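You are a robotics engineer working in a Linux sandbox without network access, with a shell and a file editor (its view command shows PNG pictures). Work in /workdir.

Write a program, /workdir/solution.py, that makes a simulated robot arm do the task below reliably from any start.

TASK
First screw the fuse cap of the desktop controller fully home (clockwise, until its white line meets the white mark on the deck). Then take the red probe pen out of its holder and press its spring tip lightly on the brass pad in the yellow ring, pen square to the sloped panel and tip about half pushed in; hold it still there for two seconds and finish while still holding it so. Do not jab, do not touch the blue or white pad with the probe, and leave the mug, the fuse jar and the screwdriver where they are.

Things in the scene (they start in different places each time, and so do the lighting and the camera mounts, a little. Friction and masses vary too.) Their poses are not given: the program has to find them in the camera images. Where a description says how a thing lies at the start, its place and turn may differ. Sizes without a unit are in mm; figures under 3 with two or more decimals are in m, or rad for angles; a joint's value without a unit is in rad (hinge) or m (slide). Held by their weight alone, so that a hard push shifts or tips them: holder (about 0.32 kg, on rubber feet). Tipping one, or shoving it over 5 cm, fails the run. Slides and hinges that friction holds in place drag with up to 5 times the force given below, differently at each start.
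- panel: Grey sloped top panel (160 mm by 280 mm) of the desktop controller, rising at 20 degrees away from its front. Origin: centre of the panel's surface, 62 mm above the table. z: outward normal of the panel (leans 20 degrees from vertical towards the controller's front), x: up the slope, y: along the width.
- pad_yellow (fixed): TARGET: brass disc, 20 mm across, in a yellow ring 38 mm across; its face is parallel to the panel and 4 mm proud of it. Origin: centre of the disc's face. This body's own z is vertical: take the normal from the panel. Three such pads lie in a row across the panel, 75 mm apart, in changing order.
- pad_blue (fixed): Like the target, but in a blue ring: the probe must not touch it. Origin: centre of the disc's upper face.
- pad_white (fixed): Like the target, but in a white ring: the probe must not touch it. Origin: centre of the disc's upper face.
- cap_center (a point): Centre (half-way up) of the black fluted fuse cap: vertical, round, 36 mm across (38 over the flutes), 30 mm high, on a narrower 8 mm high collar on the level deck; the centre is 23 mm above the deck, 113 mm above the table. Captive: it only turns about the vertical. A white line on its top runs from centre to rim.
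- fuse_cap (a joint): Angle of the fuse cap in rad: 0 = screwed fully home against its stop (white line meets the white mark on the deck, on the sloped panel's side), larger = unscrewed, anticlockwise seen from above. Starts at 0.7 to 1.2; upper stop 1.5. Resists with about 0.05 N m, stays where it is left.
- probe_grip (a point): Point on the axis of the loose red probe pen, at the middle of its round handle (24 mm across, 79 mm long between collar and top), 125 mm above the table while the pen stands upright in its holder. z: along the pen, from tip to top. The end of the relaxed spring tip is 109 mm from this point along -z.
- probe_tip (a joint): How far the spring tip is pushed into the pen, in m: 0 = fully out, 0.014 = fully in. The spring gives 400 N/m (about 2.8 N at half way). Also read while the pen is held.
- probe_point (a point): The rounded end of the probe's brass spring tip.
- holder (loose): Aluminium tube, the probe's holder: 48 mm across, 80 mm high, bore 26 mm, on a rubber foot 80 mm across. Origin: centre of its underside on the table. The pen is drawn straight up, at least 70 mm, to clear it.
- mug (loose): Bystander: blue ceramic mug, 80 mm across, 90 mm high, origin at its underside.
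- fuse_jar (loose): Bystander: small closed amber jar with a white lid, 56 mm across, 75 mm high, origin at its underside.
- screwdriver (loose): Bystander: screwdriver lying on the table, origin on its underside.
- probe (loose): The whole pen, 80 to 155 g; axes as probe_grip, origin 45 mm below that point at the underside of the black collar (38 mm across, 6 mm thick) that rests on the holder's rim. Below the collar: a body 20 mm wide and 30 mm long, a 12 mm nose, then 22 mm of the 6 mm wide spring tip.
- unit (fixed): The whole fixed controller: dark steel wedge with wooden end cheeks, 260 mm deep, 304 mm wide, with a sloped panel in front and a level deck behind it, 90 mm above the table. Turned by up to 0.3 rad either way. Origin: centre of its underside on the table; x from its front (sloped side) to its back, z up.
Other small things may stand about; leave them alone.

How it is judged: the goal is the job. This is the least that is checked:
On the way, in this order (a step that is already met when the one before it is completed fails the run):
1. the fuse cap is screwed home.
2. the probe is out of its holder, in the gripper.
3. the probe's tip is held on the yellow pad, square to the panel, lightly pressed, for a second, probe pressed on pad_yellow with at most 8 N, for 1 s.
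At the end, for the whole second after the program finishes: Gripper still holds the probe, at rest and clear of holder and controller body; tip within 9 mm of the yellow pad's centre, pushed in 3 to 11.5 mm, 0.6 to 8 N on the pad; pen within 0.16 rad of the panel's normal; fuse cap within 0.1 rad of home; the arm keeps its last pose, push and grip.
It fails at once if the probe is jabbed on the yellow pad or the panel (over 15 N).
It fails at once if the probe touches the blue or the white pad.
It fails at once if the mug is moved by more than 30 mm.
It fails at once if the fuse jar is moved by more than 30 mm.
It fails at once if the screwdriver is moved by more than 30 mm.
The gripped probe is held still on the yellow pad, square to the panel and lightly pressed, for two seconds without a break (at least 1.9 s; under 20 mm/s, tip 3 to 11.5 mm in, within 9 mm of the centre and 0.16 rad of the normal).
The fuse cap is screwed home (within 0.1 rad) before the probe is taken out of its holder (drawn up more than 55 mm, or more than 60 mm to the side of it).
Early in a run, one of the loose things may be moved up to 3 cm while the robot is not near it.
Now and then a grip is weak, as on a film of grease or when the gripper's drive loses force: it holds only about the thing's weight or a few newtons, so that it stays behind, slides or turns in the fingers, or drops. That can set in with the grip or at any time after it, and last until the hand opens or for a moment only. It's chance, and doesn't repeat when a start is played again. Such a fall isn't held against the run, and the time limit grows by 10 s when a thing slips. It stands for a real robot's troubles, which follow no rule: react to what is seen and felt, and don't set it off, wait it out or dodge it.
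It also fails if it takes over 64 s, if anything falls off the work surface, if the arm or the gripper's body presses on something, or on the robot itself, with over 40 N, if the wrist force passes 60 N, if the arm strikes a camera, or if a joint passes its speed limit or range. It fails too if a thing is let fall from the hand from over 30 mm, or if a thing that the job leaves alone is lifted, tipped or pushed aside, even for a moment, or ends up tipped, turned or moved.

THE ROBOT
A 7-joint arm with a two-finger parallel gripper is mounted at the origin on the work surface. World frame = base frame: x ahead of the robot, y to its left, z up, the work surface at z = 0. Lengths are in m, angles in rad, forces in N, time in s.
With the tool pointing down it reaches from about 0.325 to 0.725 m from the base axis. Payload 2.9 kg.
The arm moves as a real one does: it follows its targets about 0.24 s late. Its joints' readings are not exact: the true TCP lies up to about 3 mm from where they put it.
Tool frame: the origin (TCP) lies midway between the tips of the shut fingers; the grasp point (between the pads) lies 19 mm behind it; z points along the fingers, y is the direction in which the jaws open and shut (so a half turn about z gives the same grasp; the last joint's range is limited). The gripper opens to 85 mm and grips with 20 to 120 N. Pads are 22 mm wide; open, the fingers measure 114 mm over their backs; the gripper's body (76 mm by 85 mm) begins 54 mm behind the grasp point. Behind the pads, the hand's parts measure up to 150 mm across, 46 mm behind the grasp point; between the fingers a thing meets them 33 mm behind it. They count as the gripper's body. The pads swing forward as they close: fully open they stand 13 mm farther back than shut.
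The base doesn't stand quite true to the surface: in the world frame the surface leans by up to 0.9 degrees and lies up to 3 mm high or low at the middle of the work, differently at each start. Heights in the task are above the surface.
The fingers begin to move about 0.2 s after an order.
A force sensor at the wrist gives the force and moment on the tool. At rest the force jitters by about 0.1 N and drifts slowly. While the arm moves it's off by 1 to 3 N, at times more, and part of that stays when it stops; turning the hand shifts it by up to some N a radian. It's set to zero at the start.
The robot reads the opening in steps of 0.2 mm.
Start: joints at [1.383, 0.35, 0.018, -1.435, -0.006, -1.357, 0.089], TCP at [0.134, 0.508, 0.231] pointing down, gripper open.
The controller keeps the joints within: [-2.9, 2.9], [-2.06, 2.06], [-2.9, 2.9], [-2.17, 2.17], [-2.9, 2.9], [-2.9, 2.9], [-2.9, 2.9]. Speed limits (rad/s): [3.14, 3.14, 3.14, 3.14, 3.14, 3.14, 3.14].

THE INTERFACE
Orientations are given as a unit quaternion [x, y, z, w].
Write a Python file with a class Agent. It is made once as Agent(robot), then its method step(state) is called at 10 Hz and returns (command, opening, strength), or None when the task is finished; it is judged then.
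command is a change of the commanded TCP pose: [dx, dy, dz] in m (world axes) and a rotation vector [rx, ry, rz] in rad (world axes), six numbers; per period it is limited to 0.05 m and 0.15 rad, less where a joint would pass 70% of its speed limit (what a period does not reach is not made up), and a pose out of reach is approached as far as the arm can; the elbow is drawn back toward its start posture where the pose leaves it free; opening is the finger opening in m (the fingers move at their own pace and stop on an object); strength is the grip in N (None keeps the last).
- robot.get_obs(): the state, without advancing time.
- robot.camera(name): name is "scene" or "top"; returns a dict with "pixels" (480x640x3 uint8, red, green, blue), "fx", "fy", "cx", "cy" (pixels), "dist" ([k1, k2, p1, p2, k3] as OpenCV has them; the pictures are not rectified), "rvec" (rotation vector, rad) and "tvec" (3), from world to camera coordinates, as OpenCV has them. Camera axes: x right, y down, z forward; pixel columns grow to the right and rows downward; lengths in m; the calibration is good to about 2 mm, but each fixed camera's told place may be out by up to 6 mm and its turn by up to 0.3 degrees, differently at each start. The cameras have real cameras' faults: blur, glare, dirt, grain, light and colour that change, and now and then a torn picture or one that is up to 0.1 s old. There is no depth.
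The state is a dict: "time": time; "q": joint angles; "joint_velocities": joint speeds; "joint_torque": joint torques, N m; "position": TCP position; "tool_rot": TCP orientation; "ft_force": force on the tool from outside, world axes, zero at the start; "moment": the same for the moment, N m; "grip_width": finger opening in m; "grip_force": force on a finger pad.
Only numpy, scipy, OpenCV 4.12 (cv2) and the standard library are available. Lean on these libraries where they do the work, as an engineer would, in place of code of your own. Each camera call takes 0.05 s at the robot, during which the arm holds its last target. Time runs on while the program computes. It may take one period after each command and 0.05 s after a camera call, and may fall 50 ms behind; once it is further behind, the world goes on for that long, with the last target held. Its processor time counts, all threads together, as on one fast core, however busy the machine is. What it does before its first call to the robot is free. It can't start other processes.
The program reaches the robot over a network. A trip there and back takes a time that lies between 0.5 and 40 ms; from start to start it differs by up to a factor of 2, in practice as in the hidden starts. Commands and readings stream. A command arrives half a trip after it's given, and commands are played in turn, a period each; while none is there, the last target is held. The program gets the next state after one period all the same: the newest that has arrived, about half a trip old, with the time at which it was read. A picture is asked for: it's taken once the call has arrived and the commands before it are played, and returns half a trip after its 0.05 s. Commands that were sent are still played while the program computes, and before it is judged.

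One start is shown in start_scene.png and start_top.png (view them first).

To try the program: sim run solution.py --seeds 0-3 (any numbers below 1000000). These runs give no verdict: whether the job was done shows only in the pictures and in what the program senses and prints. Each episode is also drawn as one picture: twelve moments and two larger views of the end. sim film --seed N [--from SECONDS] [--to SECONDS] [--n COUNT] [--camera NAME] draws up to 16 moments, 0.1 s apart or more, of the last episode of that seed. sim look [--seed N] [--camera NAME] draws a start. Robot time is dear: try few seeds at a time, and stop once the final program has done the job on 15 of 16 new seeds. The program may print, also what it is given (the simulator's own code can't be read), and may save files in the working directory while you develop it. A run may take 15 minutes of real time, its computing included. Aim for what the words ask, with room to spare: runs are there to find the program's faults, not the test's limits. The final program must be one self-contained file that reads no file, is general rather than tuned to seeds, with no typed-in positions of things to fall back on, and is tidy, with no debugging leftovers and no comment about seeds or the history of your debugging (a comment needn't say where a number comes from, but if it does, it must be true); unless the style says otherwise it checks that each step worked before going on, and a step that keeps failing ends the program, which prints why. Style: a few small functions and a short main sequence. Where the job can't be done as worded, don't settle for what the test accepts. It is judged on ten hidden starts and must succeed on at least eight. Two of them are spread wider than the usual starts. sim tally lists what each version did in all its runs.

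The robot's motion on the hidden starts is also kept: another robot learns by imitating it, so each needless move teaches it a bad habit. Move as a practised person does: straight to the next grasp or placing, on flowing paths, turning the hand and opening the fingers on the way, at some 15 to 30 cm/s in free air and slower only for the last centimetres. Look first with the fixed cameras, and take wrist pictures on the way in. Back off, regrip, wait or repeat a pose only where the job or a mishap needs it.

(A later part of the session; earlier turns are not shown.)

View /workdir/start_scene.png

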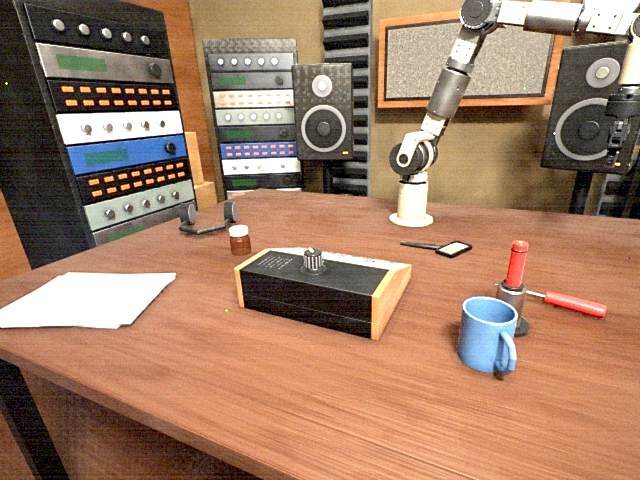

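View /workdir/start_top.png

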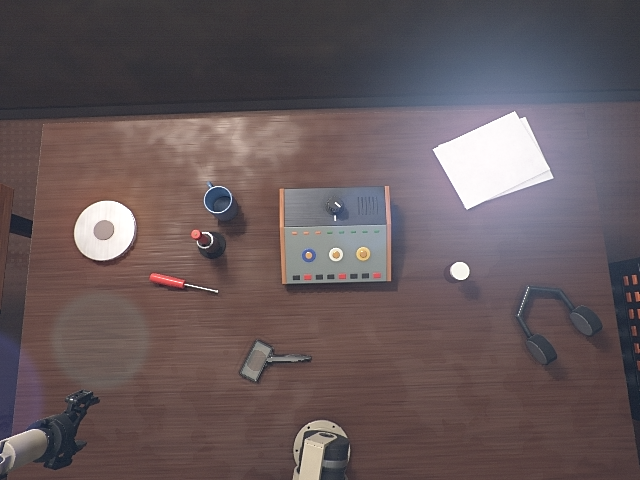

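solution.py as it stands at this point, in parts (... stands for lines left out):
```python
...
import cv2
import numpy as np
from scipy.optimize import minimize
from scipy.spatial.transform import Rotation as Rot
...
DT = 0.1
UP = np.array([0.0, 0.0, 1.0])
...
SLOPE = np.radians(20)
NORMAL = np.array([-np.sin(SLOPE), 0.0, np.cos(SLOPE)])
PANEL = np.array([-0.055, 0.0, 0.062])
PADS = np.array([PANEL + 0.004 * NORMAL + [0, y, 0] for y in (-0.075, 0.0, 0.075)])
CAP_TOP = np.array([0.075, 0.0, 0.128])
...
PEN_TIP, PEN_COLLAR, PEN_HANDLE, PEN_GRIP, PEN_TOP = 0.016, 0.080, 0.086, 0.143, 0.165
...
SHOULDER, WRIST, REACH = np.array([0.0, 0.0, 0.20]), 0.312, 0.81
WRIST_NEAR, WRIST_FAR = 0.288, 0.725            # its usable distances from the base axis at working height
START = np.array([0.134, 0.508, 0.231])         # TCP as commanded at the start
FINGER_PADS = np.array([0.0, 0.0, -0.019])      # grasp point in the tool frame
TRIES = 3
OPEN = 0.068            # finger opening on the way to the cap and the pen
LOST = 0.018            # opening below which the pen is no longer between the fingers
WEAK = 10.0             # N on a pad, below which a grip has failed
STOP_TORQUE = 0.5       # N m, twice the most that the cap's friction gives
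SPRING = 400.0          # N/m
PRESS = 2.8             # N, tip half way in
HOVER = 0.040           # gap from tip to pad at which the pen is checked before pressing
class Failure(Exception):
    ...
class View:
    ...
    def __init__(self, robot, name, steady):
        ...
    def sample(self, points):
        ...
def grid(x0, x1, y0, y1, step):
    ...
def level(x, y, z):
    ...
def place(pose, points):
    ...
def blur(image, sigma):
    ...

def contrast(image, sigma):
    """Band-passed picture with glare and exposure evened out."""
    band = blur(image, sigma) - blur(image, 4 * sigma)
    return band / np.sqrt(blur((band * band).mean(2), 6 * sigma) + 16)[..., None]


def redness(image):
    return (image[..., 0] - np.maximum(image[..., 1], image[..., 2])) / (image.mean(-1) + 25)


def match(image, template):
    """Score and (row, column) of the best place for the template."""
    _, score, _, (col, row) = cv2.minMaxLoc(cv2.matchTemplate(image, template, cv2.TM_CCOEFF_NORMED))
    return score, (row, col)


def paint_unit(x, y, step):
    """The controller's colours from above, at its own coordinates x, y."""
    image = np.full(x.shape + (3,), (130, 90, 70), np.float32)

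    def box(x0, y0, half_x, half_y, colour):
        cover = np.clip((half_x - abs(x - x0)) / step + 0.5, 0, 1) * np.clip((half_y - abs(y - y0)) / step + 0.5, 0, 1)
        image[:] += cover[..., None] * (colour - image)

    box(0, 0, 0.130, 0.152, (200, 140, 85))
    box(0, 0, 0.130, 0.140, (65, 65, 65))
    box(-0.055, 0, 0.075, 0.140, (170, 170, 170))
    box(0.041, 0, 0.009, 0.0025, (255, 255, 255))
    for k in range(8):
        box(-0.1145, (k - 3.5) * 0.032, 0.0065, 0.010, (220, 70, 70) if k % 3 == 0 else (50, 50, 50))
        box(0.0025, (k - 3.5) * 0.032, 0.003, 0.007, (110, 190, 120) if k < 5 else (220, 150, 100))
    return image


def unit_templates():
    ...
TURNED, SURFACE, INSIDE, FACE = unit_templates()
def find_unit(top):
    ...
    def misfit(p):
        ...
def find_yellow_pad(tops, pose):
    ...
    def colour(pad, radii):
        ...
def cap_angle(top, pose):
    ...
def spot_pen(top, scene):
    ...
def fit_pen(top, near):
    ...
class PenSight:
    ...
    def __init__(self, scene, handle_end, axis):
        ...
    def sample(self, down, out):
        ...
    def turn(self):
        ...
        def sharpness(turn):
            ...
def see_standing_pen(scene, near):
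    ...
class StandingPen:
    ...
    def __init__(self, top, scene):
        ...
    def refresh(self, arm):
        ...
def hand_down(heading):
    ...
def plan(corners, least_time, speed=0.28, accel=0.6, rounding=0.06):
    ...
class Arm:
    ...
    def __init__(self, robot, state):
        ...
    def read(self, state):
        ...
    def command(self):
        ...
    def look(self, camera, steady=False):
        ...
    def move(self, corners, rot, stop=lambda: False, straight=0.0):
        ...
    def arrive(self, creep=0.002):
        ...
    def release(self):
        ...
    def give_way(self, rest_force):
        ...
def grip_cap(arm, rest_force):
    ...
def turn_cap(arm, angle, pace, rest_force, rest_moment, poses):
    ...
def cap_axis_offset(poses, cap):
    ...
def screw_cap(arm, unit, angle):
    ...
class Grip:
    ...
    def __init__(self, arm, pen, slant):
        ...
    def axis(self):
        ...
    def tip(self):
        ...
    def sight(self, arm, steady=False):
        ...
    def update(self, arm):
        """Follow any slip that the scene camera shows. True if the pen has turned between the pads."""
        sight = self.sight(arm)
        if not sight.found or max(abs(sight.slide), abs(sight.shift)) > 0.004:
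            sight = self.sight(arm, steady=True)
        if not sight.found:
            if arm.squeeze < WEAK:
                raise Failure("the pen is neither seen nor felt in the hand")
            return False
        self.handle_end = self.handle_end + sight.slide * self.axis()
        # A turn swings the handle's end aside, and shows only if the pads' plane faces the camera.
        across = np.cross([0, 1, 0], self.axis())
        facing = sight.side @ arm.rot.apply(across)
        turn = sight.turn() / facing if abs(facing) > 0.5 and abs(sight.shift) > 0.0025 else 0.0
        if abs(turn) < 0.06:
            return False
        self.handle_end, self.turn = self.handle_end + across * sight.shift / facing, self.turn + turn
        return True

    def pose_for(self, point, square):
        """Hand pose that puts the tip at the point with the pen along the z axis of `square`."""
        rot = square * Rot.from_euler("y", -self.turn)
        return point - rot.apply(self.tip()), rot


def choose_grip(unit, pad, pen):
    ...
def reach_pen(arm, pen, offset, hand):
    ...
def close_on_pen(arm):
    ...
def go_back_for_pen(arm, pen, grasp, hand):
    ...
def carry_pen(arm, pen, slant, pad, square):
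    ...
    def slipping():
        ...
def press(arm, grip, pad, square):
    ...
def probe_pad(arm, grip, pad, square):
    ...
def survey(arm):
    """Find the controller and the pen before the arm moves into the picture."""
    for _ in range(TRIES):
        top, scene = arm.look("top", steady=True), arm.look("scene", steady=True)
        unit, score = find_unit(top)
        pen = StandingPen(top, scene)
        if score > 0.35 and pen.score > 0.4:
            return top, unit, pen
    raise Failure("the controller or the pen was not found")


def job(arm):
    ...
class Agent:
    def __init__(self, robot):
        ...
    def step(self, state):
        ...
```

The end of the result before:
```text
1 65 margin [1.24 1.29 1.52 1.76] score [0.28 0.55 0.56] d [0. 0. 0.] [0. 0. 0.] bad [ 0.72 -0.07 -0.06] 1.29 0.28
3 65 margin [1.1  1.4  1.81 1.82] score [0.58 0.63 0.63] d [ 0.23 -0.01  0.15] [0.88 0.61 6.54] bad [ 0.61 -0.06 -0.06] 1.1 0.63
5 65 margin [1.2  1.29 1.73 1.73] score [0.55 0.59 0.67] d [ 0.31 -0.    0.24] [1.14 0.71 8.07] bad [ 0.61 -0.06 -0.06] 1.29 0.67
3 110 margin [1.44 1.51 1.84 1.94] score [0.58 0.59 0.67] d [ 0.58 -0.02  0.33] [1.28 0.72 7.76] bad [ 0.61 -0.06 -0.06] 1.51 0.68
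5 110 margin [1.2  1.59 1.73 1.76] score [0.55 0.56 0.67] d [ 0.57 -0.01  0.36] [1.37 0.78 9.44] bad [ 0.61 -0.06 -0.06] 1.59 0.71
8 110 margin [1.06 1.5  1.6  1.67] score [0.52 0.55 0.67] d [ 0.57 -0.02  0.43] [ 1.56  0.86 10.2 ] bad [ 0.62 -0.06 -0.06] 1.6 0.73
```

```bash
cd /workdir; python3 - <<'E'
s=open('solution.py').read()
def rep(a,b):
    global s
    assert s.count(a)==1,a
    s=s.replace(a,b)
rep('''    """Band-passed picture with glare and exposure evened out."""
''','''    """Band-passed picture with exposure evened out; hue counts more than brightness, which glare alters."""
    image = cv2.transform(image, np.float32([[1 / 3, 1 / 3, 1 / 3], [1.5, -1.5, 0], [0.75, 0.75, -1.5]]))
''')
rep("(65, 65, 65)","(110, 110, 110)")
rep("score > 0.35 and","score > 0.4 and")
open('solution.py','w').write(s)
E
sim run solution.py --seeds 213; mkdir -p old; mv logs/* old/; cat solution.py hook.py > dev.py; sim run dev.py --seeds 300-307 | grep -v -e drawn -e 'sight True' -e yellow_pad -e printed -e standing -e 'slant 0.0 '| cut -c1-130; python3 chk.py 8
```

View /workdir/pics/z.png

```text
seed 213: ran (19.83 s, 0.07 s of it while the program computed)
  peaks (forces smoothed over 0.04 s; joint_speed as a share of its limit): {'wrist_N': 19.3, 'joint_speed': 0.3}
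  printed:
    holding the tip on the yellow pad with 2.8 N
seed 213 drawn, picture: /workdir/pics/film_65_213.png
1 run
seed 300: ran (24.94 s, 0.05 s of it while the program computed)
  peaks (forces smoothed over 0.04 s; joint_speed as a share of its limit): {'wrist_N': 19.14, 'joint_speed': 0.3}
    0.0 find_unit (array([ 0.6035, -0.2109, -0.1486]), np.float64(0.7588271498680115)) cpu 0.26
    0.0 fit_pen (array([0.477, 0.273, 0.   ]), 0.7875177264213562) cpu 0.03
    0.0 cap_angle (np.float64(0.7399999999999995), 0.9524977803230286) cpu 0.07
    7.7 cap_axis_offset [0.0015 0.0021 0.    ] cpu 0.00
    11.2 cap_angle (np.float64(0.01999999999999985), 0.9454861879348755) cpu 0.06
    holding the tip on the yellow pad with 3.0 N
    logs/17841_603.pkl F [-1.6149 -0.2888  1.5254] qmax [1.38 0.91 0.3  1.84 0.1  1.52 2.03]
seed 301: ran (21.63 s, 0.16 s of it while the program computed)
  peaks (forces smoothed over 0.04 s; joint_speed as a share of its limit): {'wrist_N': 15.76, 'joint_speed': 0.36}
    0.0 find_unit (array([ 0.56  , -0.2545,  0.2606]), np.float64(0.664849579334259)) cpu 0.32
    0.0 fit_pen (array([0.56 , 0.141, 0.   ]), 0.7840259671211243) cpu 0.03
    0.0 cap_angle (np.float64(0.8999999999999992), 0.7983214855194092) cpu 0.06
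    7.9 cap_axis_offset [0.0007 0.0083 0.    ] cpu 0.00
    10.9 cap_angle (np.float64(0.01999999999999985), 0.7677125930786133) cpu 0.05
    holding the tip on the yellow pad with 2.4 N
    logs/17827_560.pkl F [-1.0133 -0.1562  0.8488] qmax [1.39 0.81 0.33 1.77 0.36 1.44 2.61]
seed 302: ran (20.9 s, 0.12 s of it while the program computed)
  peaks (forces smoothed over 0.04 s; joint_speed as a share of its limit): {'wrist_N': 20.0, 'joint_speed': 0.31}
    0.0 find_unit (array([ 0.6095, -0.1063,  0.0352]), np.float64(0.6707440614700317)) cpu 0.26
    0.0 fit_pen (array([0.472, 0.129, 0.   ]), 0.8074420094490051) cpu 0.02
    0.0 cap_angle (np.float64(1.1399999999999992), 0.8326042294502258) cpu 0.06
    7.8 cap_axis_offset [-0.0054  0.0043  0.    ] cpu 0.00
    10.7 cap_angle (np.float64(0.01999999999999985), 0.8665755987167358) cpu 0.04
    holding the tip on the yellow pad with 2.6 N
    logs/17824_609.pkl F [-1.0623 -0.0313  0.5518] qmax [1.38 0.84 0.22 1.78 0.23 1.47 2.09]
seed 303: ran (22.04 s, 0.07 s of it while the program computed)
  peaks (forces smoothed over 0.04 s; joint_speed as a share of its limit): {'wrist_N': 13.63, 'joint_speed': 0.31}
    0.0 find_unit (array([ 0.5152, -0.1803, -0.1385]), np.float64(0.793796956539154)) cpu 0.32
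    0.0 fit_pen (array([0.56 , 0.182, 0.   ]), 0.7593696117401123) cpu 0.03
    0.0 cap_angle (np.float64(1.1799999999999993), 0.9149833917617798) cpu 0.06
    7.8 cap_axis_offset [-0.002   0.0031  0.    ] cpu 0.00
    10.8 cap_angle (np.float64(-0.06000000000000011), 0.9089970588684082) cpu 0.05
    the pen turned in the fingers: lining it up again
    holding the tip on the yellow pad with 2.6 N
    logs/17833_515.pkl F [-0.4737  0.0299  1.6675] qmax [1.38 0.69 0.36 1.99 0.25 1.43 2.09]
seed 304: ran (21.18 s)
  peaks (forces smoothed over 0.04 s; joint_speed as a share of its limit): {'wrist_N': 13.27, 'joint_speed': 0.45}
    0.0 find_unit (array([ 0.4993, -0.1544,  0.0757]), np.float64(0.791121780872345)) cpu 0.26
    0.0 fit_pen (array([0.427, 0.234, 0.   ]), 0.780771017074585) cpu 0.02
    0.0 cap_angle (np.float64(0.8199999999999994), 0.9189276695251465) cpu 0.04
    7.3 cap_axis_offset [-0.0005 -0.0024  0.    ] cpu 0.00
    10.5 cap_angle (np.float64(-0.10000000000000009), 0.9040945172309875) cpu 0.06
    holding the tip on the yellow pad with 2.4 N
    logs/17893_499.pkl F [-0.9423 -0.4045  0.9616] qmax [1.39 0.63 0.46 1.9  0.35 1.37 2.44]
seed 305: ran (21.89 s, 0.11 s of it while the program computed)
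  peaks (forces smoothed over 0.04 s; joint_speed as a share of its limit): {'wrist_N': 15.23, 'joint_speed': 0.32}
    0.0 find_unit (array([ 0.5088, -0.0878,  0.0245]), np.float64(0.7905051112174988)) cpu 0.26
    0.0 fit_pen (array([0.449, 0.274, 0.   ]), 0.8398658037185669) cpu 0.02
    0.0 cap_angle (np.float64(1.0199999999999994), 0.9077650308609009) cpu 0.05
    7.4 cap_axis_offset [-0.0009 -0.0036  0.    ] cpu 0.00
    10.5 cap_angle (np.float64(-0.02000000000000013), 0.8994264602661133) cpu 0.04
    holding the tip on the yellow pad with 2.6 N
    logs/17896_508.pkl F [-0.8774  0.2715  2.1003] qmax [1.38 0.63 0.43 1.98 0.27 1.38 2.17]
seed 306: ran (23.98 s, 0.11 s of it while the program computed)
  peaks (forces smoothed over 0.04 s; joint_speed as a share of its limit): {'wrist_N': 15.75, 'joint_speed': 0.35}
    0.0 find_unit (array([ 0.5246, -0.1841,  0.2165]), np.float64(0.7539219856262207)) cpu 0.24
    0.0 fit_pen (array([0.518, 0.137, 0.   ]), 0.8252553343772888) cpu 0.02
    0.0 cap_angle (np.float64(0.8599999999999994), 0.907609760761261) cpu 0.06
    7.6 cap_axis_offset [-0.0013 -0.0017  0.    ] cpu 0.00
    10.5 cap_angle (np.float64(-0.02000000000000013), 0.8878116011619568) cpu 0.07
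    holding the tip on the yellow pad with 3.1 N
    logs/17900_524.pkl F [-1.1039 -0.5558  2.219 ] qmax [1.39 0.69 0.32 1.88 0.36 1.38 2.51]
seed 307: ran (22.26 s, 0.05 s of it while the program computed)
  peaks (forces smoothed over 0.04 s; joint_speed as a share of its limit): {'wrist_N': 17.29, 'joint_speed': 0.31}
    0.0 find_unit (array([ 0.6194, -0.0649,  0.2382]), np.float64(0.769647479057312)) cpu 0.27
    0.0 fit_pen (array([0.627, 0.306, 0.   ]), 0.7820827960968018) cpu 0.03
    0.0 cap_angle (np.float64(1.0199999999999994), 0.9249822497367859) cpu 0.04
    7.6 cap_axis_offset [-0.0012 -0.0044  0.    ] cpu 0.00
    10.5 cap_angle (np.float64(-0.02000000000000013), 0.9189183712005615) cpu 0.06
    holding the tip on the yellow pad with 2.6 N
    logs/17917_619.pkl F [-1.2811  0.0744  1.1097] qmax [1.39 0.85 0.21 1.68 0.26 1.63 2.27]
8 run
logs/17824_609.pkl hold F 2.5..3.1 depth 7.0 tilt 0.356 vmax 3 minsq 59 Mz 1.29
logs/17827_560.pkl hold F 2.5..3.4 depth 6.8 tilt 0.350 vmax 4 minsq 59 Mz 1.76
logs/17833_515.pkl hold F 2.5..3.2 depth 6.6 tilt 0.362 vmax 2 minsq 13 Mz 1.51
logs/17841_603.pkl hold F 2.7..3.1 depth 7.1 tilt 0.350 vmax 5 minsq 10 Mz 1.56
logs/17893_499.pkl hold F 2.3..2.8 depth 6.2 tilt 0.351 vmax 4 minsq 59 Mz 1.74
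logs/17896_508.pkl hold F 2.4..3.0 depth 6.3 tilt 0.350 vmax 2 minsq 59 Mz 1.51
logs/17900_524.pkl hold F 2.1..2.8 depth 6.7 tilt 0.355 vmax 2 minsq 59 Mz 1.70
logs/17917_619.pkl hold F 2.4..2.9 depth 6.4 tilt 0.350 vmax 3 minsq 59 Mz 1.48
```

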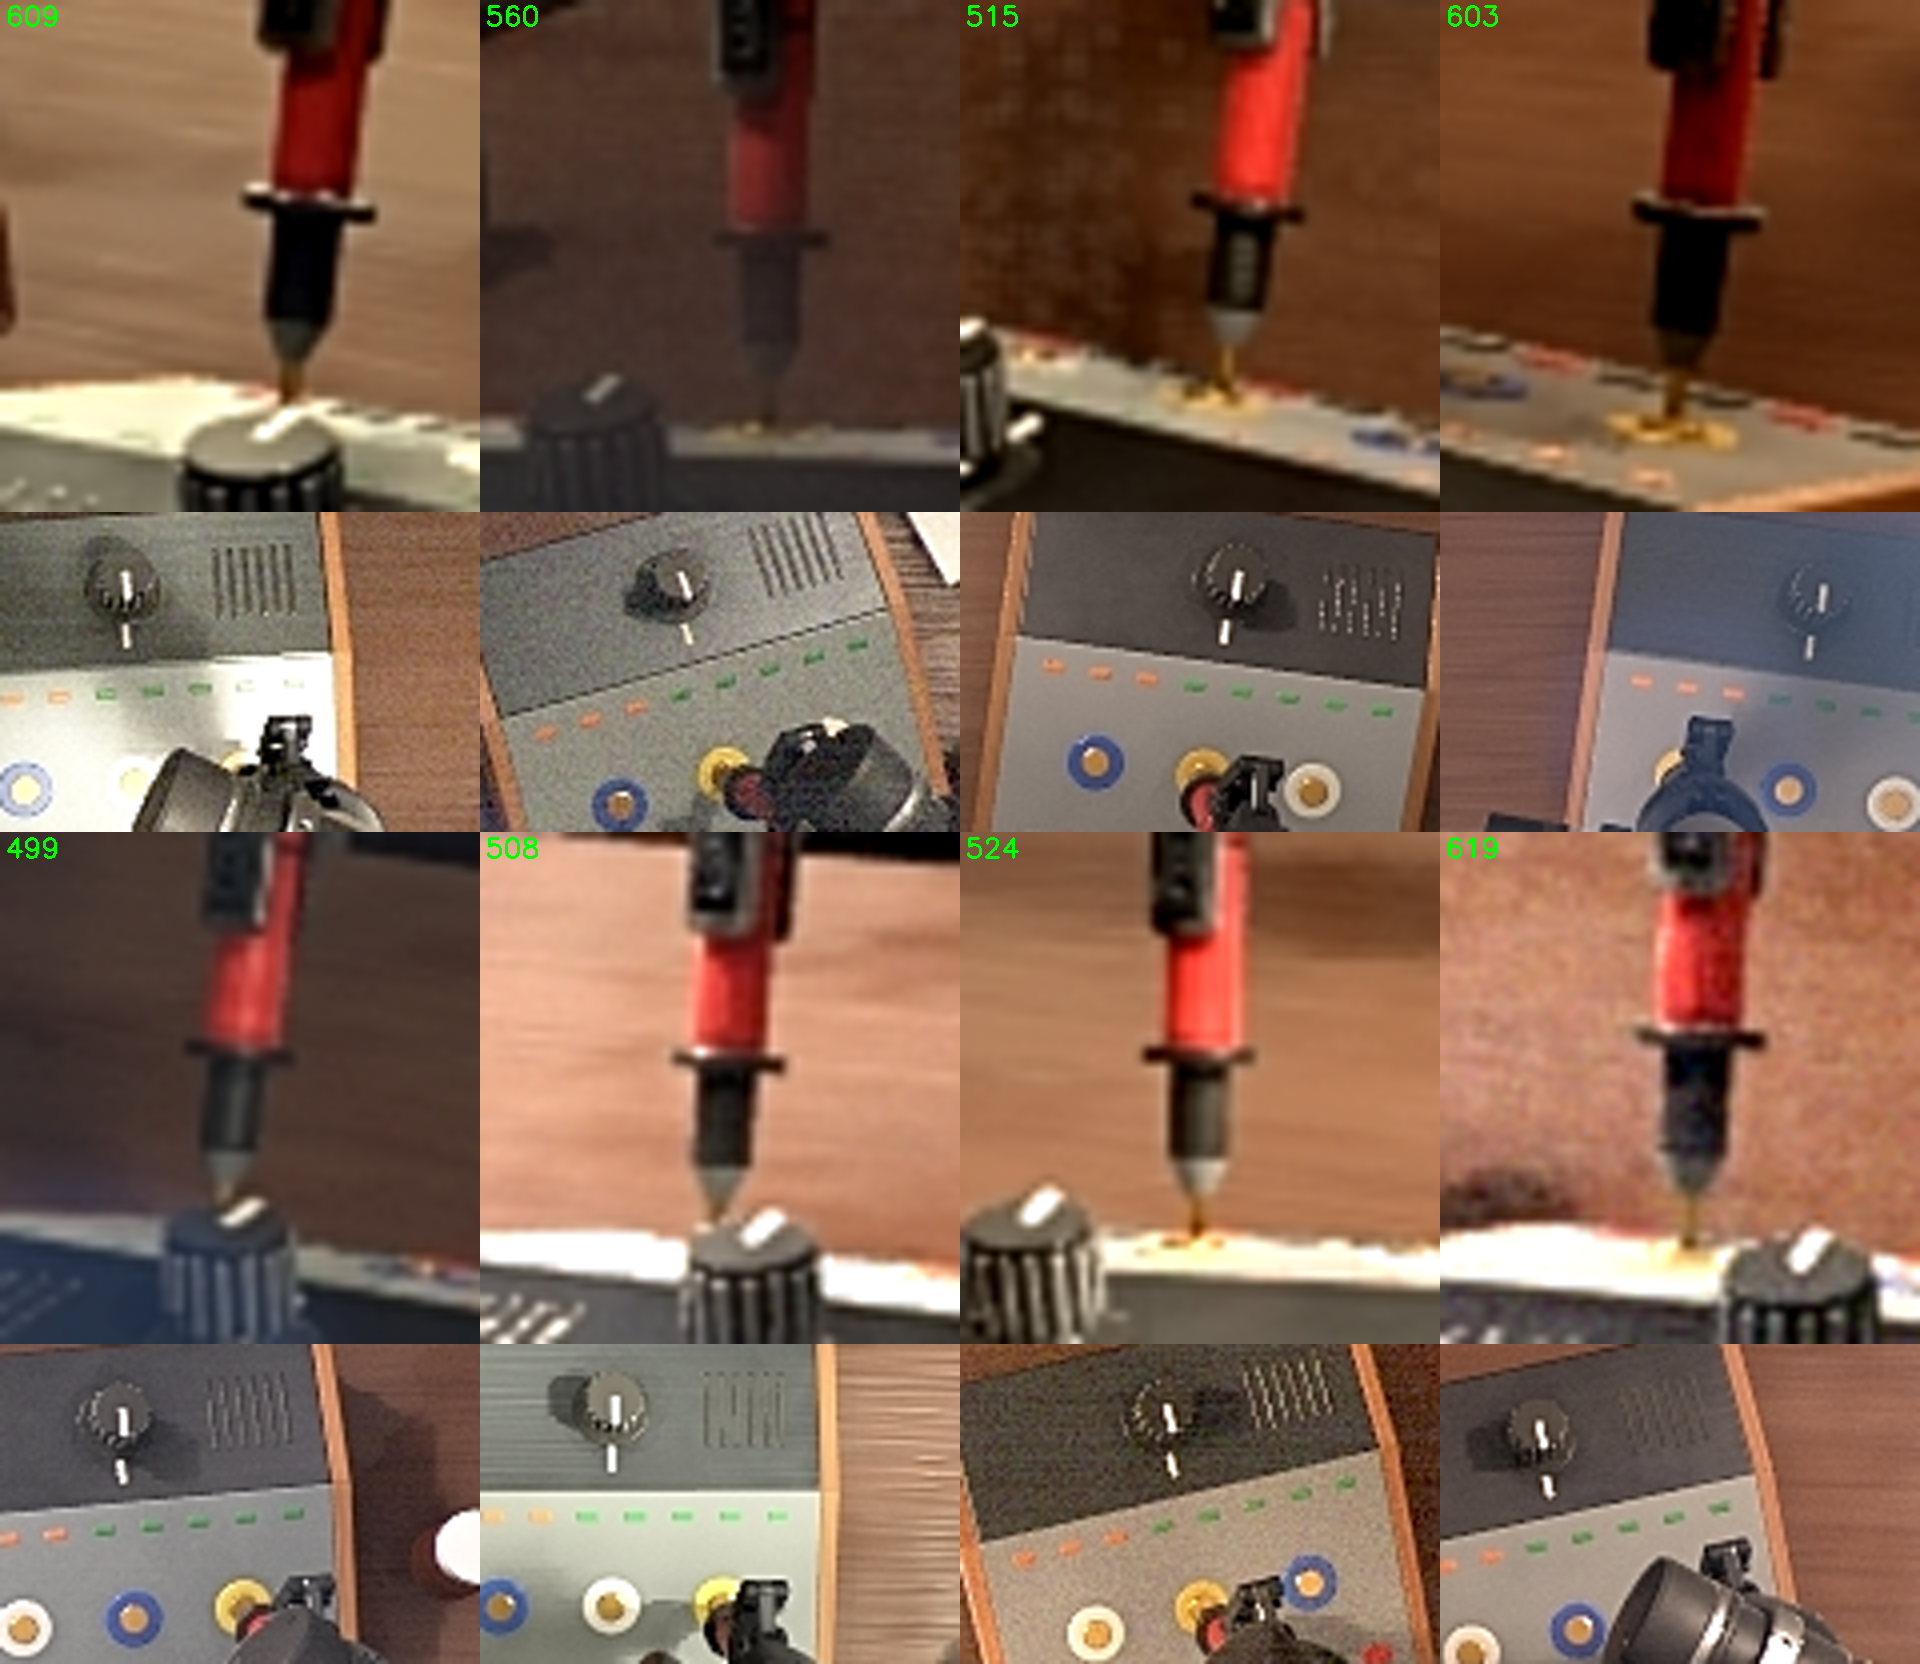

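```bash
cd /workdir; python3 - <<'E'
from solution import *
import pickle
class Rb:
    def __init__(s,c):s.c=c
    def camera(s,n):return s.c
for f in('17833_515','17841_603','17900_524'):
    L,(shots,calls)=pickle.load(open('logs/%s.pkl'%f,'rb'))
    print(f,[(round(l['time'],1),l['tag'][-7:],round(l['grip_force'])) for l in L if l['time']>11.9 and l['grip_force']<40][::3])
    P=[l for l in L if 'press' in l['tag']];n=-Rot.from_quat(L[-1]['tool_rot']).apply([0,0,1]);print(' '.join('%.0f:%.1f'%((l['position']-P[-1]['position'])@n*1e3,l['ft_force']@n) for l in P[::3]))
    for n,t,r,a in calls[-8:]:
        if n=='sight':
            s=PenSight(View(Rb([c for m,tt,c,_ in shots if m=='scene' and tt==t][0]),'',False),*a);print('  %.1f %s %.3f %.3f %.2f'%(t,s.found,s.slide,s.shift,s.turn()))
E
sim run dev.py --seeds 308-315 | grep -v -e 'sight True' -e yellow_pad -e printed -e standing -e 'slant 0.0 '| cut -c1-130; python3 chk.py 8
```

View /workdir/pics/z.png

```text
17833_515 [(13.7, '_p/move', 31)]
43:-1.1 36:-0.6 17:-1.1 6:-0.9 5:-0.3 3:0.8 1:1.5 1:1.4 0:1.5 0:1.8 -0:1.9 -0:2.0 -1:2.1 -1:2.2 -0:2.0 -0:1.8 0:1.8
  7.8 True 0.000 0.001 -0.16
  11.6 True 0.002 -0.003 -0.14
  14.6 True 0.001 -0.004 -0.06
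  20.5 True -0.001 0.001 -0.02
17841_603 [(19.8, 'p/press', 12), (20.1, 'p/press', 10)]
50:-1.0 42:-0.6 24:-1.3 15:-0.8 13:-0.6 10:-0.8 7:-0.3 4:1.0 3:1.1 3:1.6 2:1.5 2:1.8 2:1.9 2:2.0 2:1.7 3:1.6 3:0.7 2:1.0 2:1.2 0:1.8 -0:2.2 -0:2.1 -0:2.2 -1:2.2 -1:2.3 -1:2.2 -0:2.1 -0:1.9
  7.7 True 0.001 -0.002 -0.04
  12.0 True 0.000 -0.004 -0.04
  15.0 True 0.000 -0.001 0.02
  23.4 True -0.001 -0.001 0.02
17900_524 []
52:0.0 45:-0.2 27:-0.8 17:-0.3 16:-0.0 13:-0.4 9:-0.2 6:0.3 3:1.5 2:1.9 2:2.1 1:2.2 1:2.4 2:1.8 2:1.6 2:1.6 2:1.6 2:1.6 2:1.7 1:2.0 1:1.9 1:2.0 1:1.9 0:2.1 0:2.2 0:2.3 0:2.4 0:2.5
  7.6 True -0.003 -0.008 -0.22
  11.2 True -0.002 -0.006 -0.08
  14.2 True 0.000 0.003 -0.02
  22.4 True 0.003 0.002 0.00
seed 308: ran (21.59 s, 0.1 s of it while the program computed)
  peaks (forces smoothed over 0.04 s; joint_speed as a share of its limit): {'wrist_N': 25.25, 'joint_speed': 0.32}
    0.0 find_unit (array([ 0.6052, -0.1129, -0.0005]), np.float64(0.7818315029144287)) cpu 0.23
    0.0 fit_pen (array([0.668, 0.212, 0.   ]), 0.7604713439941406) cpu 0.02
    0.0 cap_angle (np.float64(1.0599999999999994), 0.8754488825798035) cpu 0.04
    7.8 cap_axis_offset [0.0017 0.002  0.    ] cpu 0.00
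    10.7 cap_angle (np.float64(0.01999999999999985), 0.8679208755493164) cpu 0.04
    holding the tip on the yellow pad with 2.9 N
    logs/18011_605.pkl F [-0.7457  0.1166  1.4457] qmax [1.38 0.85 0.23 1.86 0.15 1.63 2.03]
seed 309: ran (23.94 s)
  peaks (forces smoothed over 0.04 s; joint_speed as a share of its limit): {'wrist_N': 14.74, 'joint_speed': 0.31}
    0.0 find_unit (array([ 0.6304, -0.1483,  0.0683]), np.float64(0.751682698726654)) cpu 0.23
    0.0 fit_pen (array([0.505, 0.343, 0.   ]), 0.7840719819068909) cpu 0.02
    0.0 cap_angle (np.float64(0.8199999999999994), 0.8071738481521606) cpu 0.04
    7.4 cap_axis_offset [-0.0078  0.0057  0.    ] cpu 0.00
    11.0 cap_angle (np.float64(-0.18000000000000005), 0.8246393799781799) cpu 0.04
    the grip on the pen is weak: gripping again
    holding the tip on the yellow pad with 2.6 N
    logs/18025_630.pkl F [-0.8643 -0.4344  1.6649] qmax [1.38 0.92 0.23 1.68 0.28 1.55 2.22]
seed 310: ran (19.44 s, 0.05 s of it while the program computed)
  peaks (forces smoothed over 0.04 s; joint_speed as a share of its limit): {'wrist_N': 15.64, 'joint_speed': 0.35}
    0.0 find_unit (array([0.5219, 0.0612, 0.1118]), np.float64(0.7456938028335571)) cpu 0.25
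    0.0 fit_pen (array([0.522, 0.311, 0.   ]), 0.8440380096435547) cpu 0.02
    0.0 cap_angle (np.float64(0.7399999999999995), 0.8946157693862915) cpu 0.05
    6.6 cap_axis_offset [-0.0062  0.0027  0.    ] cpu 0.00
    9.2 cap_angle (np.float64(-0.02000000000000013), 0.8622638583183289) cpu 0.04
    holding the tip on the yellow pad with 2.6 N
    logs/18006_521.pkl F [-0.6261 -0.2265  1.8085] qmax [1.39 0.63 0.28 2.06 0.07 1.45 1.87]
seed 311: ran (20.73 s, 0.16 s of it while the program computed)
  peaks (forces smoothed over 0.04 s; joint_speed as a share of its limit): {'wrist_N': 15.55, 'joint_speed': 0.33}
    0.0 find_unit (array([ 0.5357, -0.1169,  0.1212]), np.float64(0.7359864711761475)) cpu 0.35
    0.0 fit_pen (array([0.512, 0.164, 0.   ]), 0.8554322719573975) cpu 0.02
    0.0 cap_angle (np.float64(1.0199999999999994), 0.8532028794288635) cpu 0.04
    7.5 cap_axis_offset [-0.0057  0.0002  0.    ] cpu 0.00
    10.3 cap_angle (np.float64(0.05999999999999983), 0.8521199822425842) cpu 0.04
    holding the tip on the yellow pad with 2.7 N
    logs/18010_535.pkl F [-1.1067  0.012   1.341 ] qmax [1.38 0.68 0.28 1.98 0.24 1.38 2.19]
seed 312: ran (21.1 s, 0.1 s of it while the program computed)
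  peaks (forces smoothed over 0.04 s; joint_speed as a share of its limit): {'wrist_N': 24.54, 'joint_speed': 0.31}
    0.0 find_unit (array([ 0.5789, -0.0503, -0.2859]), np.float64(0.7425377368927002)) cpu 0.23
    0.0 fit_pen (array([0.579, 0.336, 0.   ]), 0.8207404017448425) cpu 0.02
    0.0 cap_angle (np.float64(1.1399999999999992), 0.9234702587127686) cpu 0.04
    7.5 cap_axis_offset [0.0094 0.0058 0.    ] cpu 0.00
    10.7 cap_angle (np.float64(-0.02000000000000013), 0.914695680141449) cpu 0.07
    holding the tip on the yellow pad with 2.7 N
    logs/18080_578.pkl F [-1.619   0.8617  0.8545] qmax [1.39 0.78 0.24 1.97 0.14 1.58 1.7 ]
seed 313: ran (21.38 s, 0.11 s of it while the program computed)
  peaks (forces smoothed over 0.04 s; joint_speed as a share of its limit): {'wrist_N': 21.54, 'joint_speed': 0.39}
    0.0 find_unit (array([ 0.6027, -0.1642, -0.0577]), np.float64(0.7260095477104187)) cpu 0.25
    0.0 fit_pen (array([0.621, 0.216, 0.   ]), 0.8252786993980408) cpu 0.03
    0.0 cap_angle (np.float64(0.9399999999999993), 0.7992856502532959) cpu 0.04
    7.7 cap_axis_offset [-0.0036 -0.0053  0.    ] cpu 0.00
    10.9 cap_angle (np.float64(-0.02000000000000013), 0.7498118877410889) cpu 0.06
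    holding the tip on the yellow pad with 2.7 N
    logs/18080_602.pkl F [-1.1449 -0.1865  1.0437] qmax [1.38 0.86 0.27 1.82 0.16 1.53 2.05]
seed 314: ran (42.78 s, 0.17 s of it while the program computed)
  peaks (forces smoothed over 0.04 s; joint_speed as a share of its limit): {'wrist_N': 26.09, 'joint_speed': 0.53}
    0.0 find_unit (array([ 0.5907, -0.1496,  0.0425]), np.float64(0.7895811796188354)) cpu 0.36
    0.0 fit_pen (array([0.534, 0.131, 0.   ]), 0.8366957306861877) cpu 0.03
    0.0 cap_angle (np.float64(1.0999999999999992), 0.8891187906265259) cpu 0.06
    8.0 cap_axis_offset [0.0022 0.0014 0.    ] cpu 0.00
    10.8 cap_angle (np.float64(-0.02000000000000013), 0.9022588729858398) cpu 0.07
    14.1 sight False -0.009 0.029
    14.1 sight False -0.008 0.029
    holding the tip on the yellow pad with 2.8 N
    the pen turned in the fingers: lining it up again
    holding the tip on the yellow pad with 2.9 N
    the pen turned in the fingers: lining it up again
    holding the tip on the yellow pad with 2.8 N
    stopped: the pen keeps turning in the fingers
    logs/18137_590.pkl F [-0.2897 -1.9308  1.8551] qmax [1.38 0.83 0.28 2.03 0.54 1.45 2.13]
seed 315: ran (20.57 s, 0.08 s of it while the program computed)
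  peaks (forces smoothed over 0.04 s; joint_speed as a share of its limit): {'wrist_N': 15.5, 'joint_speed': 0.33}
    0.0 find_unit (array([ 0.5147, -0.0352,  0.1397]), np.float64(0.7976099252700806)) cpu 0.29
    0.0 fit_pen (array([0.584, 0.278, 0.   ]), 0.8489741683006287) cpu 0.02
    0.0 cap_angle (np.float64(1.0599999999999994), 0.8896961212158203) cpu 0.04
    7.5 cap_axis_offset [0.004  0.0057 0.    ] cpu 0.00
    10.3 cap_angle (np.float64(-0.06000000000000011), 0.9096835255622864) cpu 0.05
    holding the tip on the yellow pad with 2.7 N
    logs/18091_514.pkl F [-0.7541  0.2855  1.989 ] qmax [1.38 0.7  0.23 2.14 0.11 1.51 2.07]
seed 308 drawn, picture: /workdir/pics/film_81_308.png
seed 309 drawn, picture: /workdir/pics/film_81_309.png
seed 310 drawn, picture: /workdir/pics/film_81_310.png
seed 311 drawn, picture: /workdir/pics/film_81_311.png
seed 312 drawn, picture: /workdir/pics/film_81_312.png
seed 313 drawn, picture: /workdir/pics/film_81_313.png
seed 314 drawn, picture: /workdir/pics/film_81_314.png
seed 315 drawn, picture: /workdir/pics/film_81_315.png
8 run
logs/18006_521.pkl hold F 2.8..2.9 depth 7.3 tilt 0.351 vmax 1 minsq 59 Mz 1.43
logs/18010_535.pkl hold F 2.5..3.1 depth 7.3 tilt 0.351 vmax 3 minsq 59 Mz 1.36
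logs/18011_605.pkl hold F 2.3..2.7 depth 6.8 tilt 0.355 vmax 3 minsq 59 Mz 1.66
logs/18025_630.pkl hold F 2.3..3.1 depth 6.0 tilt 0.350 vmax 4 minsq 59 Mz 1.45
logs/18080_578.pkl hold F 2.8..3.3 depth 7.6 tilt 0.350 vmax 2 minsq 59 Mz 1.38
logs/18080_602.pkl hold F 2.4..3.0 depth 6.8 tilt 0.350 vmax 2 minsq 59 Mz 1.23
logs/18091_514.pkl hold F 2.8..3.0 depth 7.3 tilt 0.356 vmax 1 minsq 59 Mz 1.45
logs/18137_590.pkl hold F 2.5..3.1 depth 7.8 tilt 0.365 vmax 1 minsq 59 Mz 1.60
```

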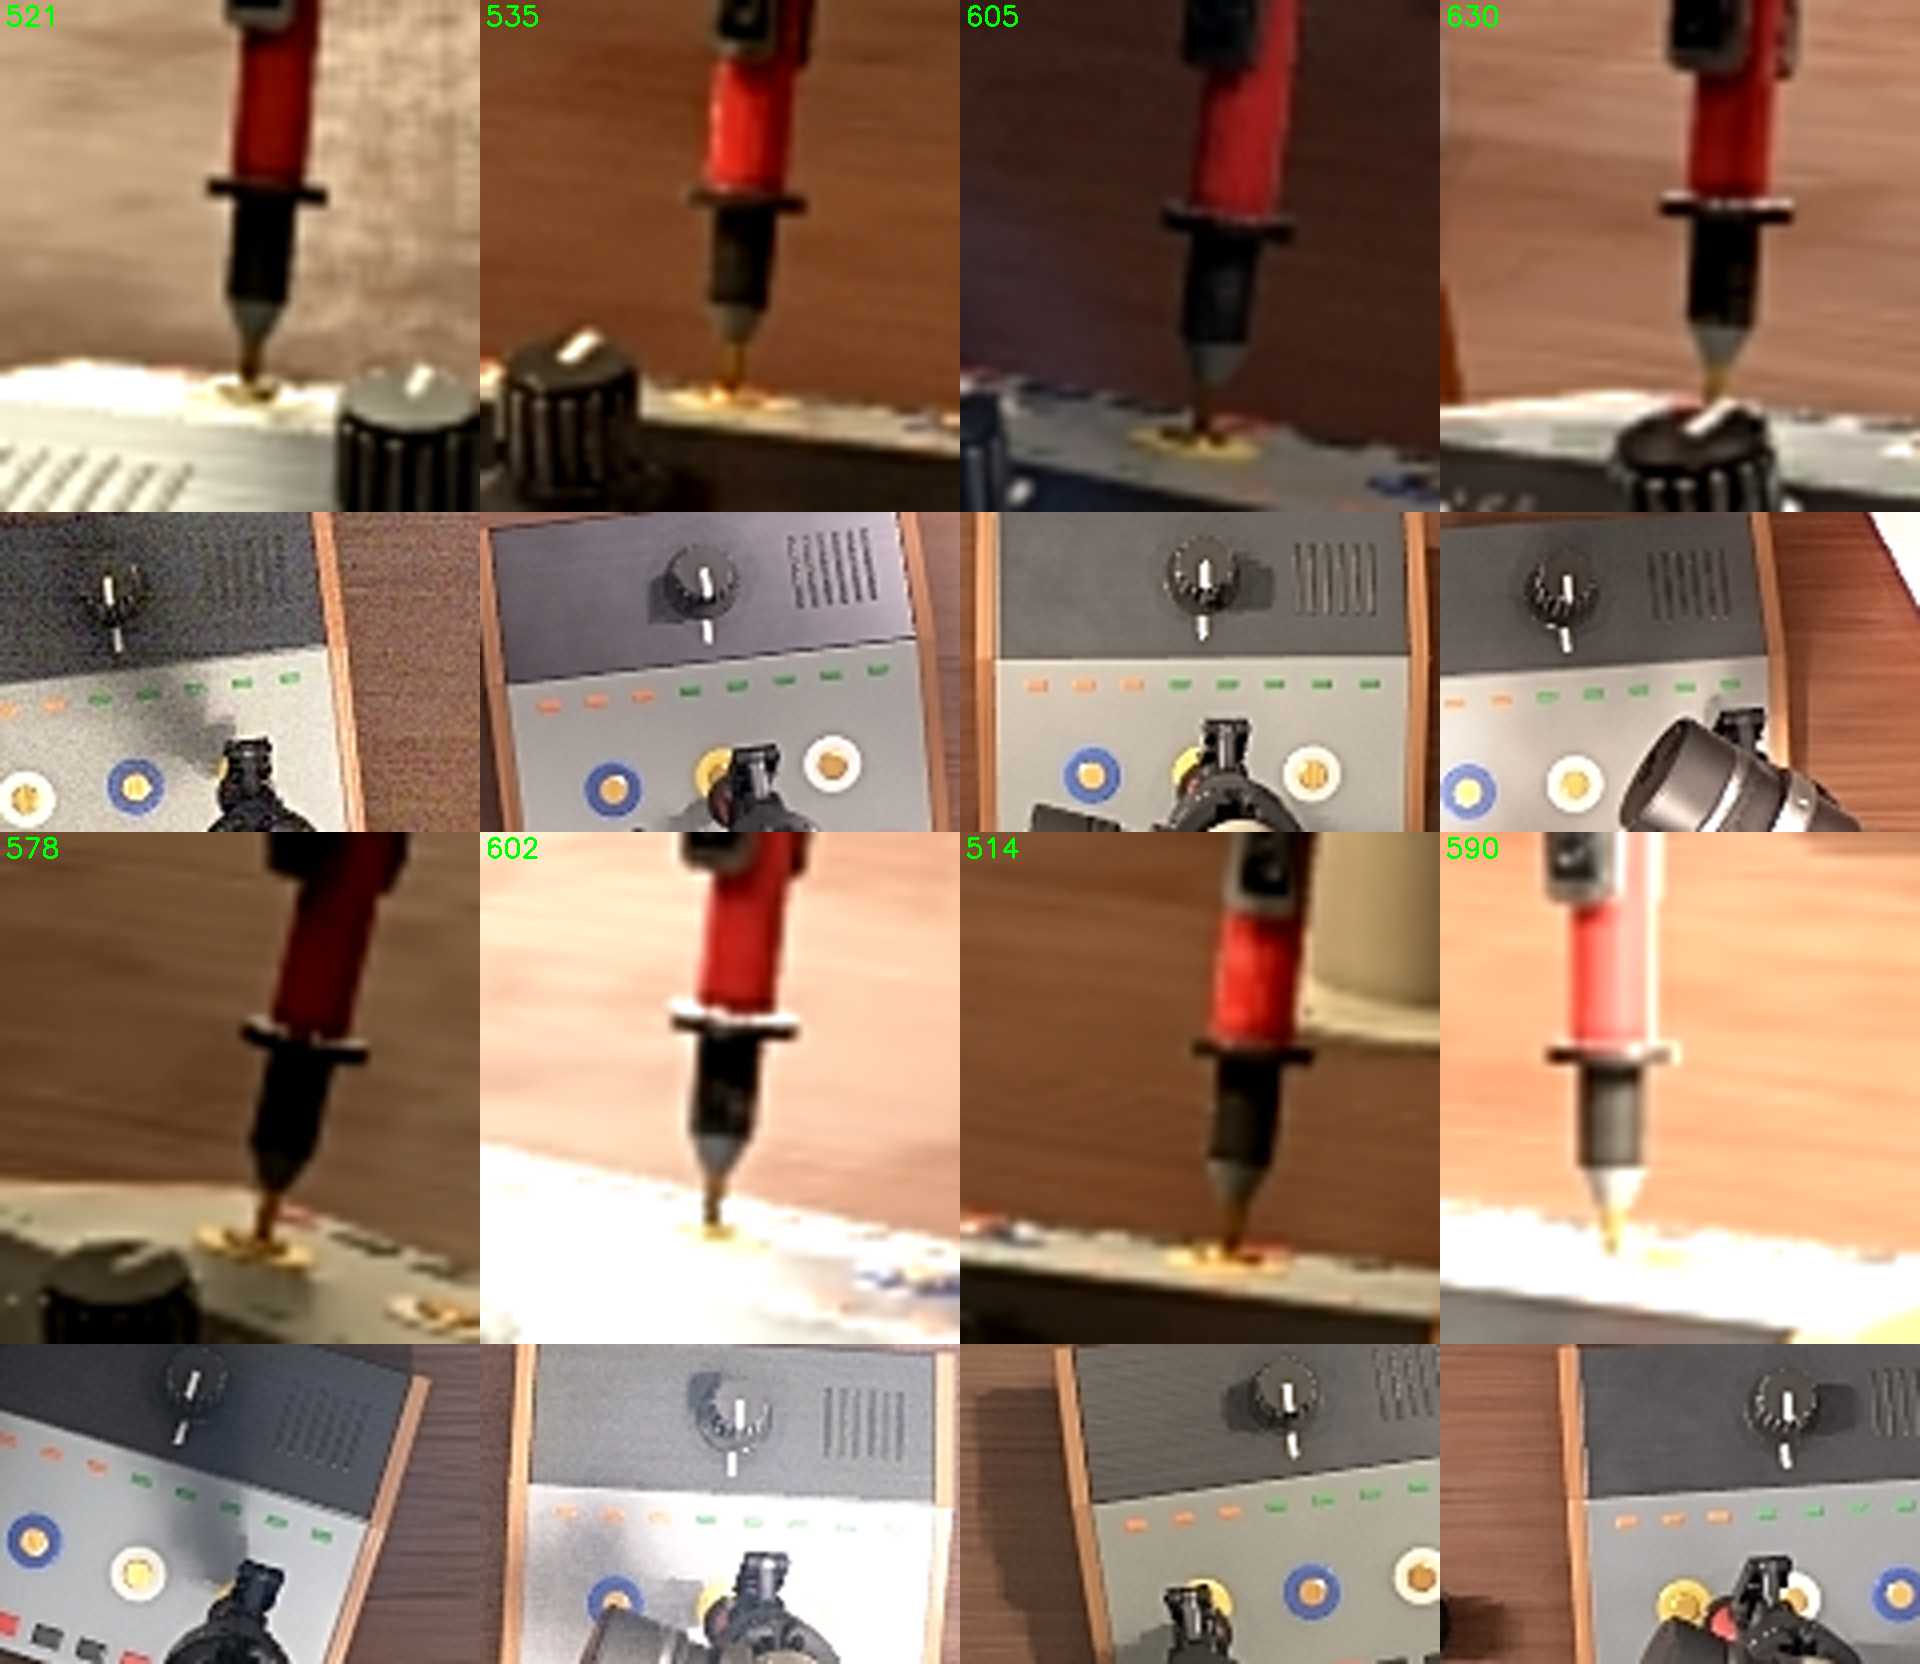

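```bash
cd /workdir; cat > t6.py <<'E'
from solution import *
import pickle,glob
class Rb:
    def __init__(s,c):s.c=c
    def camera(s,n):return s.c
o=[];DS=[]
for f in sorted(glob.glob('old/*')+glob.glob('logs/*')):
    L,(shots,calls)=pickle.load(open(f,'rb'))
    tg={l['time']:l['tag'] for l in L}
    for n,t,r,a in calls:
        if n=='sight' and (tg[t].startswith('probe') or tg[t]==''):
            if DS and DS[-1][:2]==(f,t):continue
            c=[c for m,tt,c,_ in shots if m=='scene' and tt==t][0];DS.append((f,t,c,a))
            s=PenSight(View(Rb(c),'',False),*a)
            if '18137' in f or '17833' in f:
                print(f,t,s.found,s.slide,s.shift,s.turn())
                x,y=grid(-.08,.08,-.05,.05,.0004);im=s.sample(x,y)[...,::-1].astype(np.uint8).copy();cv2.circle(im,(125,200),2,(0,255,0));o.append(im)
cv2.imwrite('pics/z.png',np.hstack(o));pickle.dump(DS,open('ds.pkl','wb'));print(len(DS))
E
python3 t6.py
```

View /workdir/pics/z.png

```text
logs/17833_515.pkl 14.6333 True 0.0010000000000000321 -0.003999999999999969 -0.05999999999999961
logs/17833_515.pkl 20.4833 True -0.0009999999999999697 0.0010000000000000356 -0.019999999999999574
logs/18137_590.pkl 14.1417 False -0.008999999999999977 0.02900000000000006 -0.13999999999999968
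logs/18137_590.pkl 19.65 True 0.052000000000000074 -0.014999999999999979 0.3000000000000007
logs/18137_590.pkl 30.4583 True 0.004000000000000035 0.03800000000000007 -0.3799999999999999
logs/18137_590.pkl 41.0667 True 0.0070000000000000374 -0.037 0.36000000000000076
64
```

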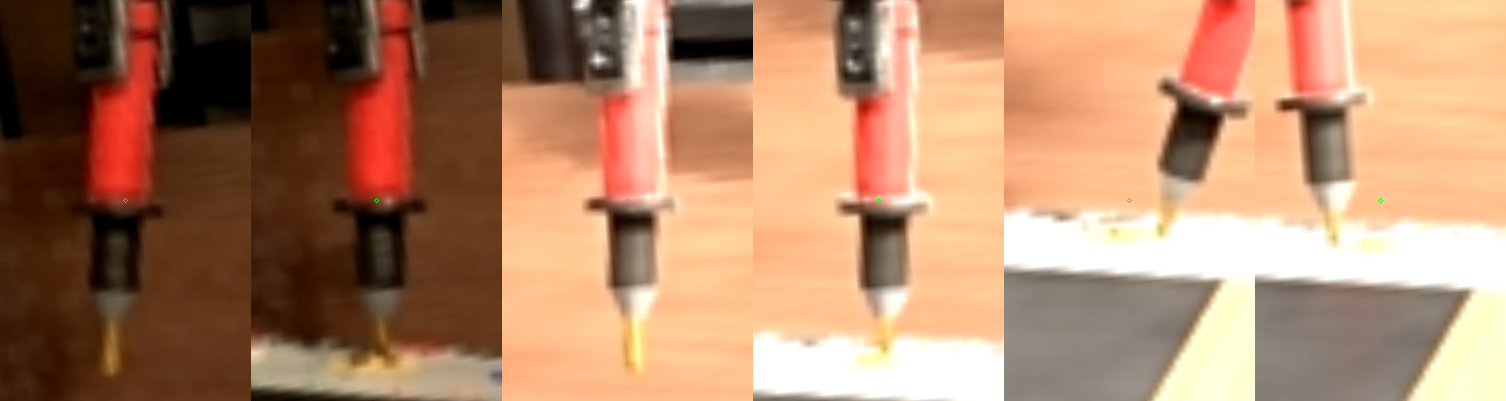

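```bash
cd /workdir; cp solution.py prev.py; python3 - <<'E'
s=open('solution.py').read()
def rep(a,b):
    global s
    assert s.count(a)==1,a
    s=s.replace(a,b)
def between(a,b,t):
    global s
    i=s.index(a);j=s.index(b,i);s=s[:i]+t+s[j:]
between("def redness","def match",'''def redness(image):
    """High for pure red, low for the orange and brown of wood."""
    red, green, blue = np.moveaxis(image, -1, 0)
    return (red - green - abs(green - blue)) / (image.mean(-1) + 25)


''')
between("        self.handle_end = self.handle_end + sight.slide","    def pose_for",'''        # A turn shows only if the pads' plane faces the camera.
        across = np.cross([0, 1, 0], self.axis())
        facing = sight.side @ arm.rot.apply(across)
        turn = sight.turn() / facing if abs(facing) > 0.5 and abs(sight.shift) > 0.0025 else 0.0
        # The pen can only slide between the pads and pivot about them: any other reading is a wrong match.
        slid = self.handle_end + sight.slide * self.axis()
        swing = np.linalg.norm(slid - FINGER_PADS) * np.sin(turn) * facing
        if abs(sight.shift - swing) > 0.006 or not 0.015 < slid[2] < 0.085:
            return False
        self.handle_end = slid
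        if abs(turn) < 0.06 or sight.shift * swing < 0:
            return False
        self.handle_end, self.turn = slid + across * sight.shift / facing, self.turn + turn
        return True

''')
open('solution.py','w').write(s)
E
cat > t7.py <<'E'
import solution as S,prev as P,pickle,glob,numpy as np
np.set_printoptions(precision=2,suppress=True,linewidth=220)
class Rb:
    def __init__(s,l):s.l=list(l)
    def camera(s,n):return s.l.pop(0)
DS=pickle.load(open('ds.pkl','rb'))
for M in(P,S):
    m0=M.match;sc=[];M.match=lambda *a,m0=m0:(lambda r:(sc.append(r[0]),r)[1])(m0(*a))
    o=[]
    for f,t,c,a in DS:
        if '18137' in f and t>25:continue
        s=M.PenSight(M.View(Rb([c]),'',False),*a);o.append((sc[-1],s.slide*1e3,s.shift*1e3,s.turn()))
        if '18137' in f or abs(s.shift)>.0035 or abs(s.slide)>.004 or abs(o[-1][3])>.045:print('  ',f,'%.1f'%t,np.array(o[-1]))
    o=np.array(o);print(M.__name__,'low scores',np.sort(o[:,0])[:6],'std',o.std(0));M.match=m0
ST=[pickle.load(open(f,'rb')) for f in sorted(glob.glob('data/*'))]
for f in glob.glob('logs/*')+glob.glob('old/*')+glob.glob('bad/*'):
    sh=pickle.load(open(f,'rb'))[1][0];ST.append({k:[c for n,t,c,_ in sh if n==k] for k in('top','scene')})
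r=[]
for d in ST:
    T,C=S.View(Rb(d['top']),'',True),S.View(Rb(d['scene']),'',True);a,b=S.StandingPen(T,C),P.StandingPen(T,C)
    r.append((np.linalg.norm(a.place-b.place)*1e3,np.linalg.norm(S.spot_pen(T,C)-a.place)*1e3,a.score,np.nan if a.seen is None else np.linalg.norm(a.seen-b.seen)*1e3))
r=np.array(r);print(len(r),'max',r.max(0),'min',r.min(0))
E
python3 t7.py
```

```text
   logs/17833_515.pkl 14.6 [ 0.93  1.   -4.   -0.06]
   logs/17917_619.pkl 14.7 [0.91 1.   4.   0.04]
   logs/17917_619.pkl 20.5 [ 0.91 -1.    4.    0.04]
   logs/18137_590.pkl 14.1 [ 0.68 -9.   29.   -0.14]
   logs/18137_590.pkl 19.6 [  0.74  52.   -15.     0.3 ]
   old/17515_519.pkl 15.9 [ 0.92 -4.    4.    0.02]
   old/17515_519.pkl 21.2 [0.91 0.   4.   0.02]
prev low scores [0.68 0.74 0.78 0.85 0.86 0.87] std [0.05 6.87 4.43 0.05]
   logs/17833_515.pkl 14.6 [ 0.94  1.   -4.   -0.06]
   logs/17917_619.pkl 14.7 [0.91 1.   4.   0.04]
   logs/17917_619.pkl 20.5 [ 0.9  -1.    4.    0.04]
   logs/18137_590.pkl 14.1 [ 0.73  3.   -2.    0.  ]
   logs/18137_590.pkl 19.6 [ 0.75  0.    0.   -0.02]
   old/17515_519.pkl 15.9 [ 0.9  -4.    4.    0.02]
solution low scores [0.73 0.75 0.82 0.88 0.88 0.88] std [0.04 1.52 1.7  0.02]
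48 max [ 0.   13.04  0.89  2.7 ] min [0.   1.   0.58 0.  ]
```

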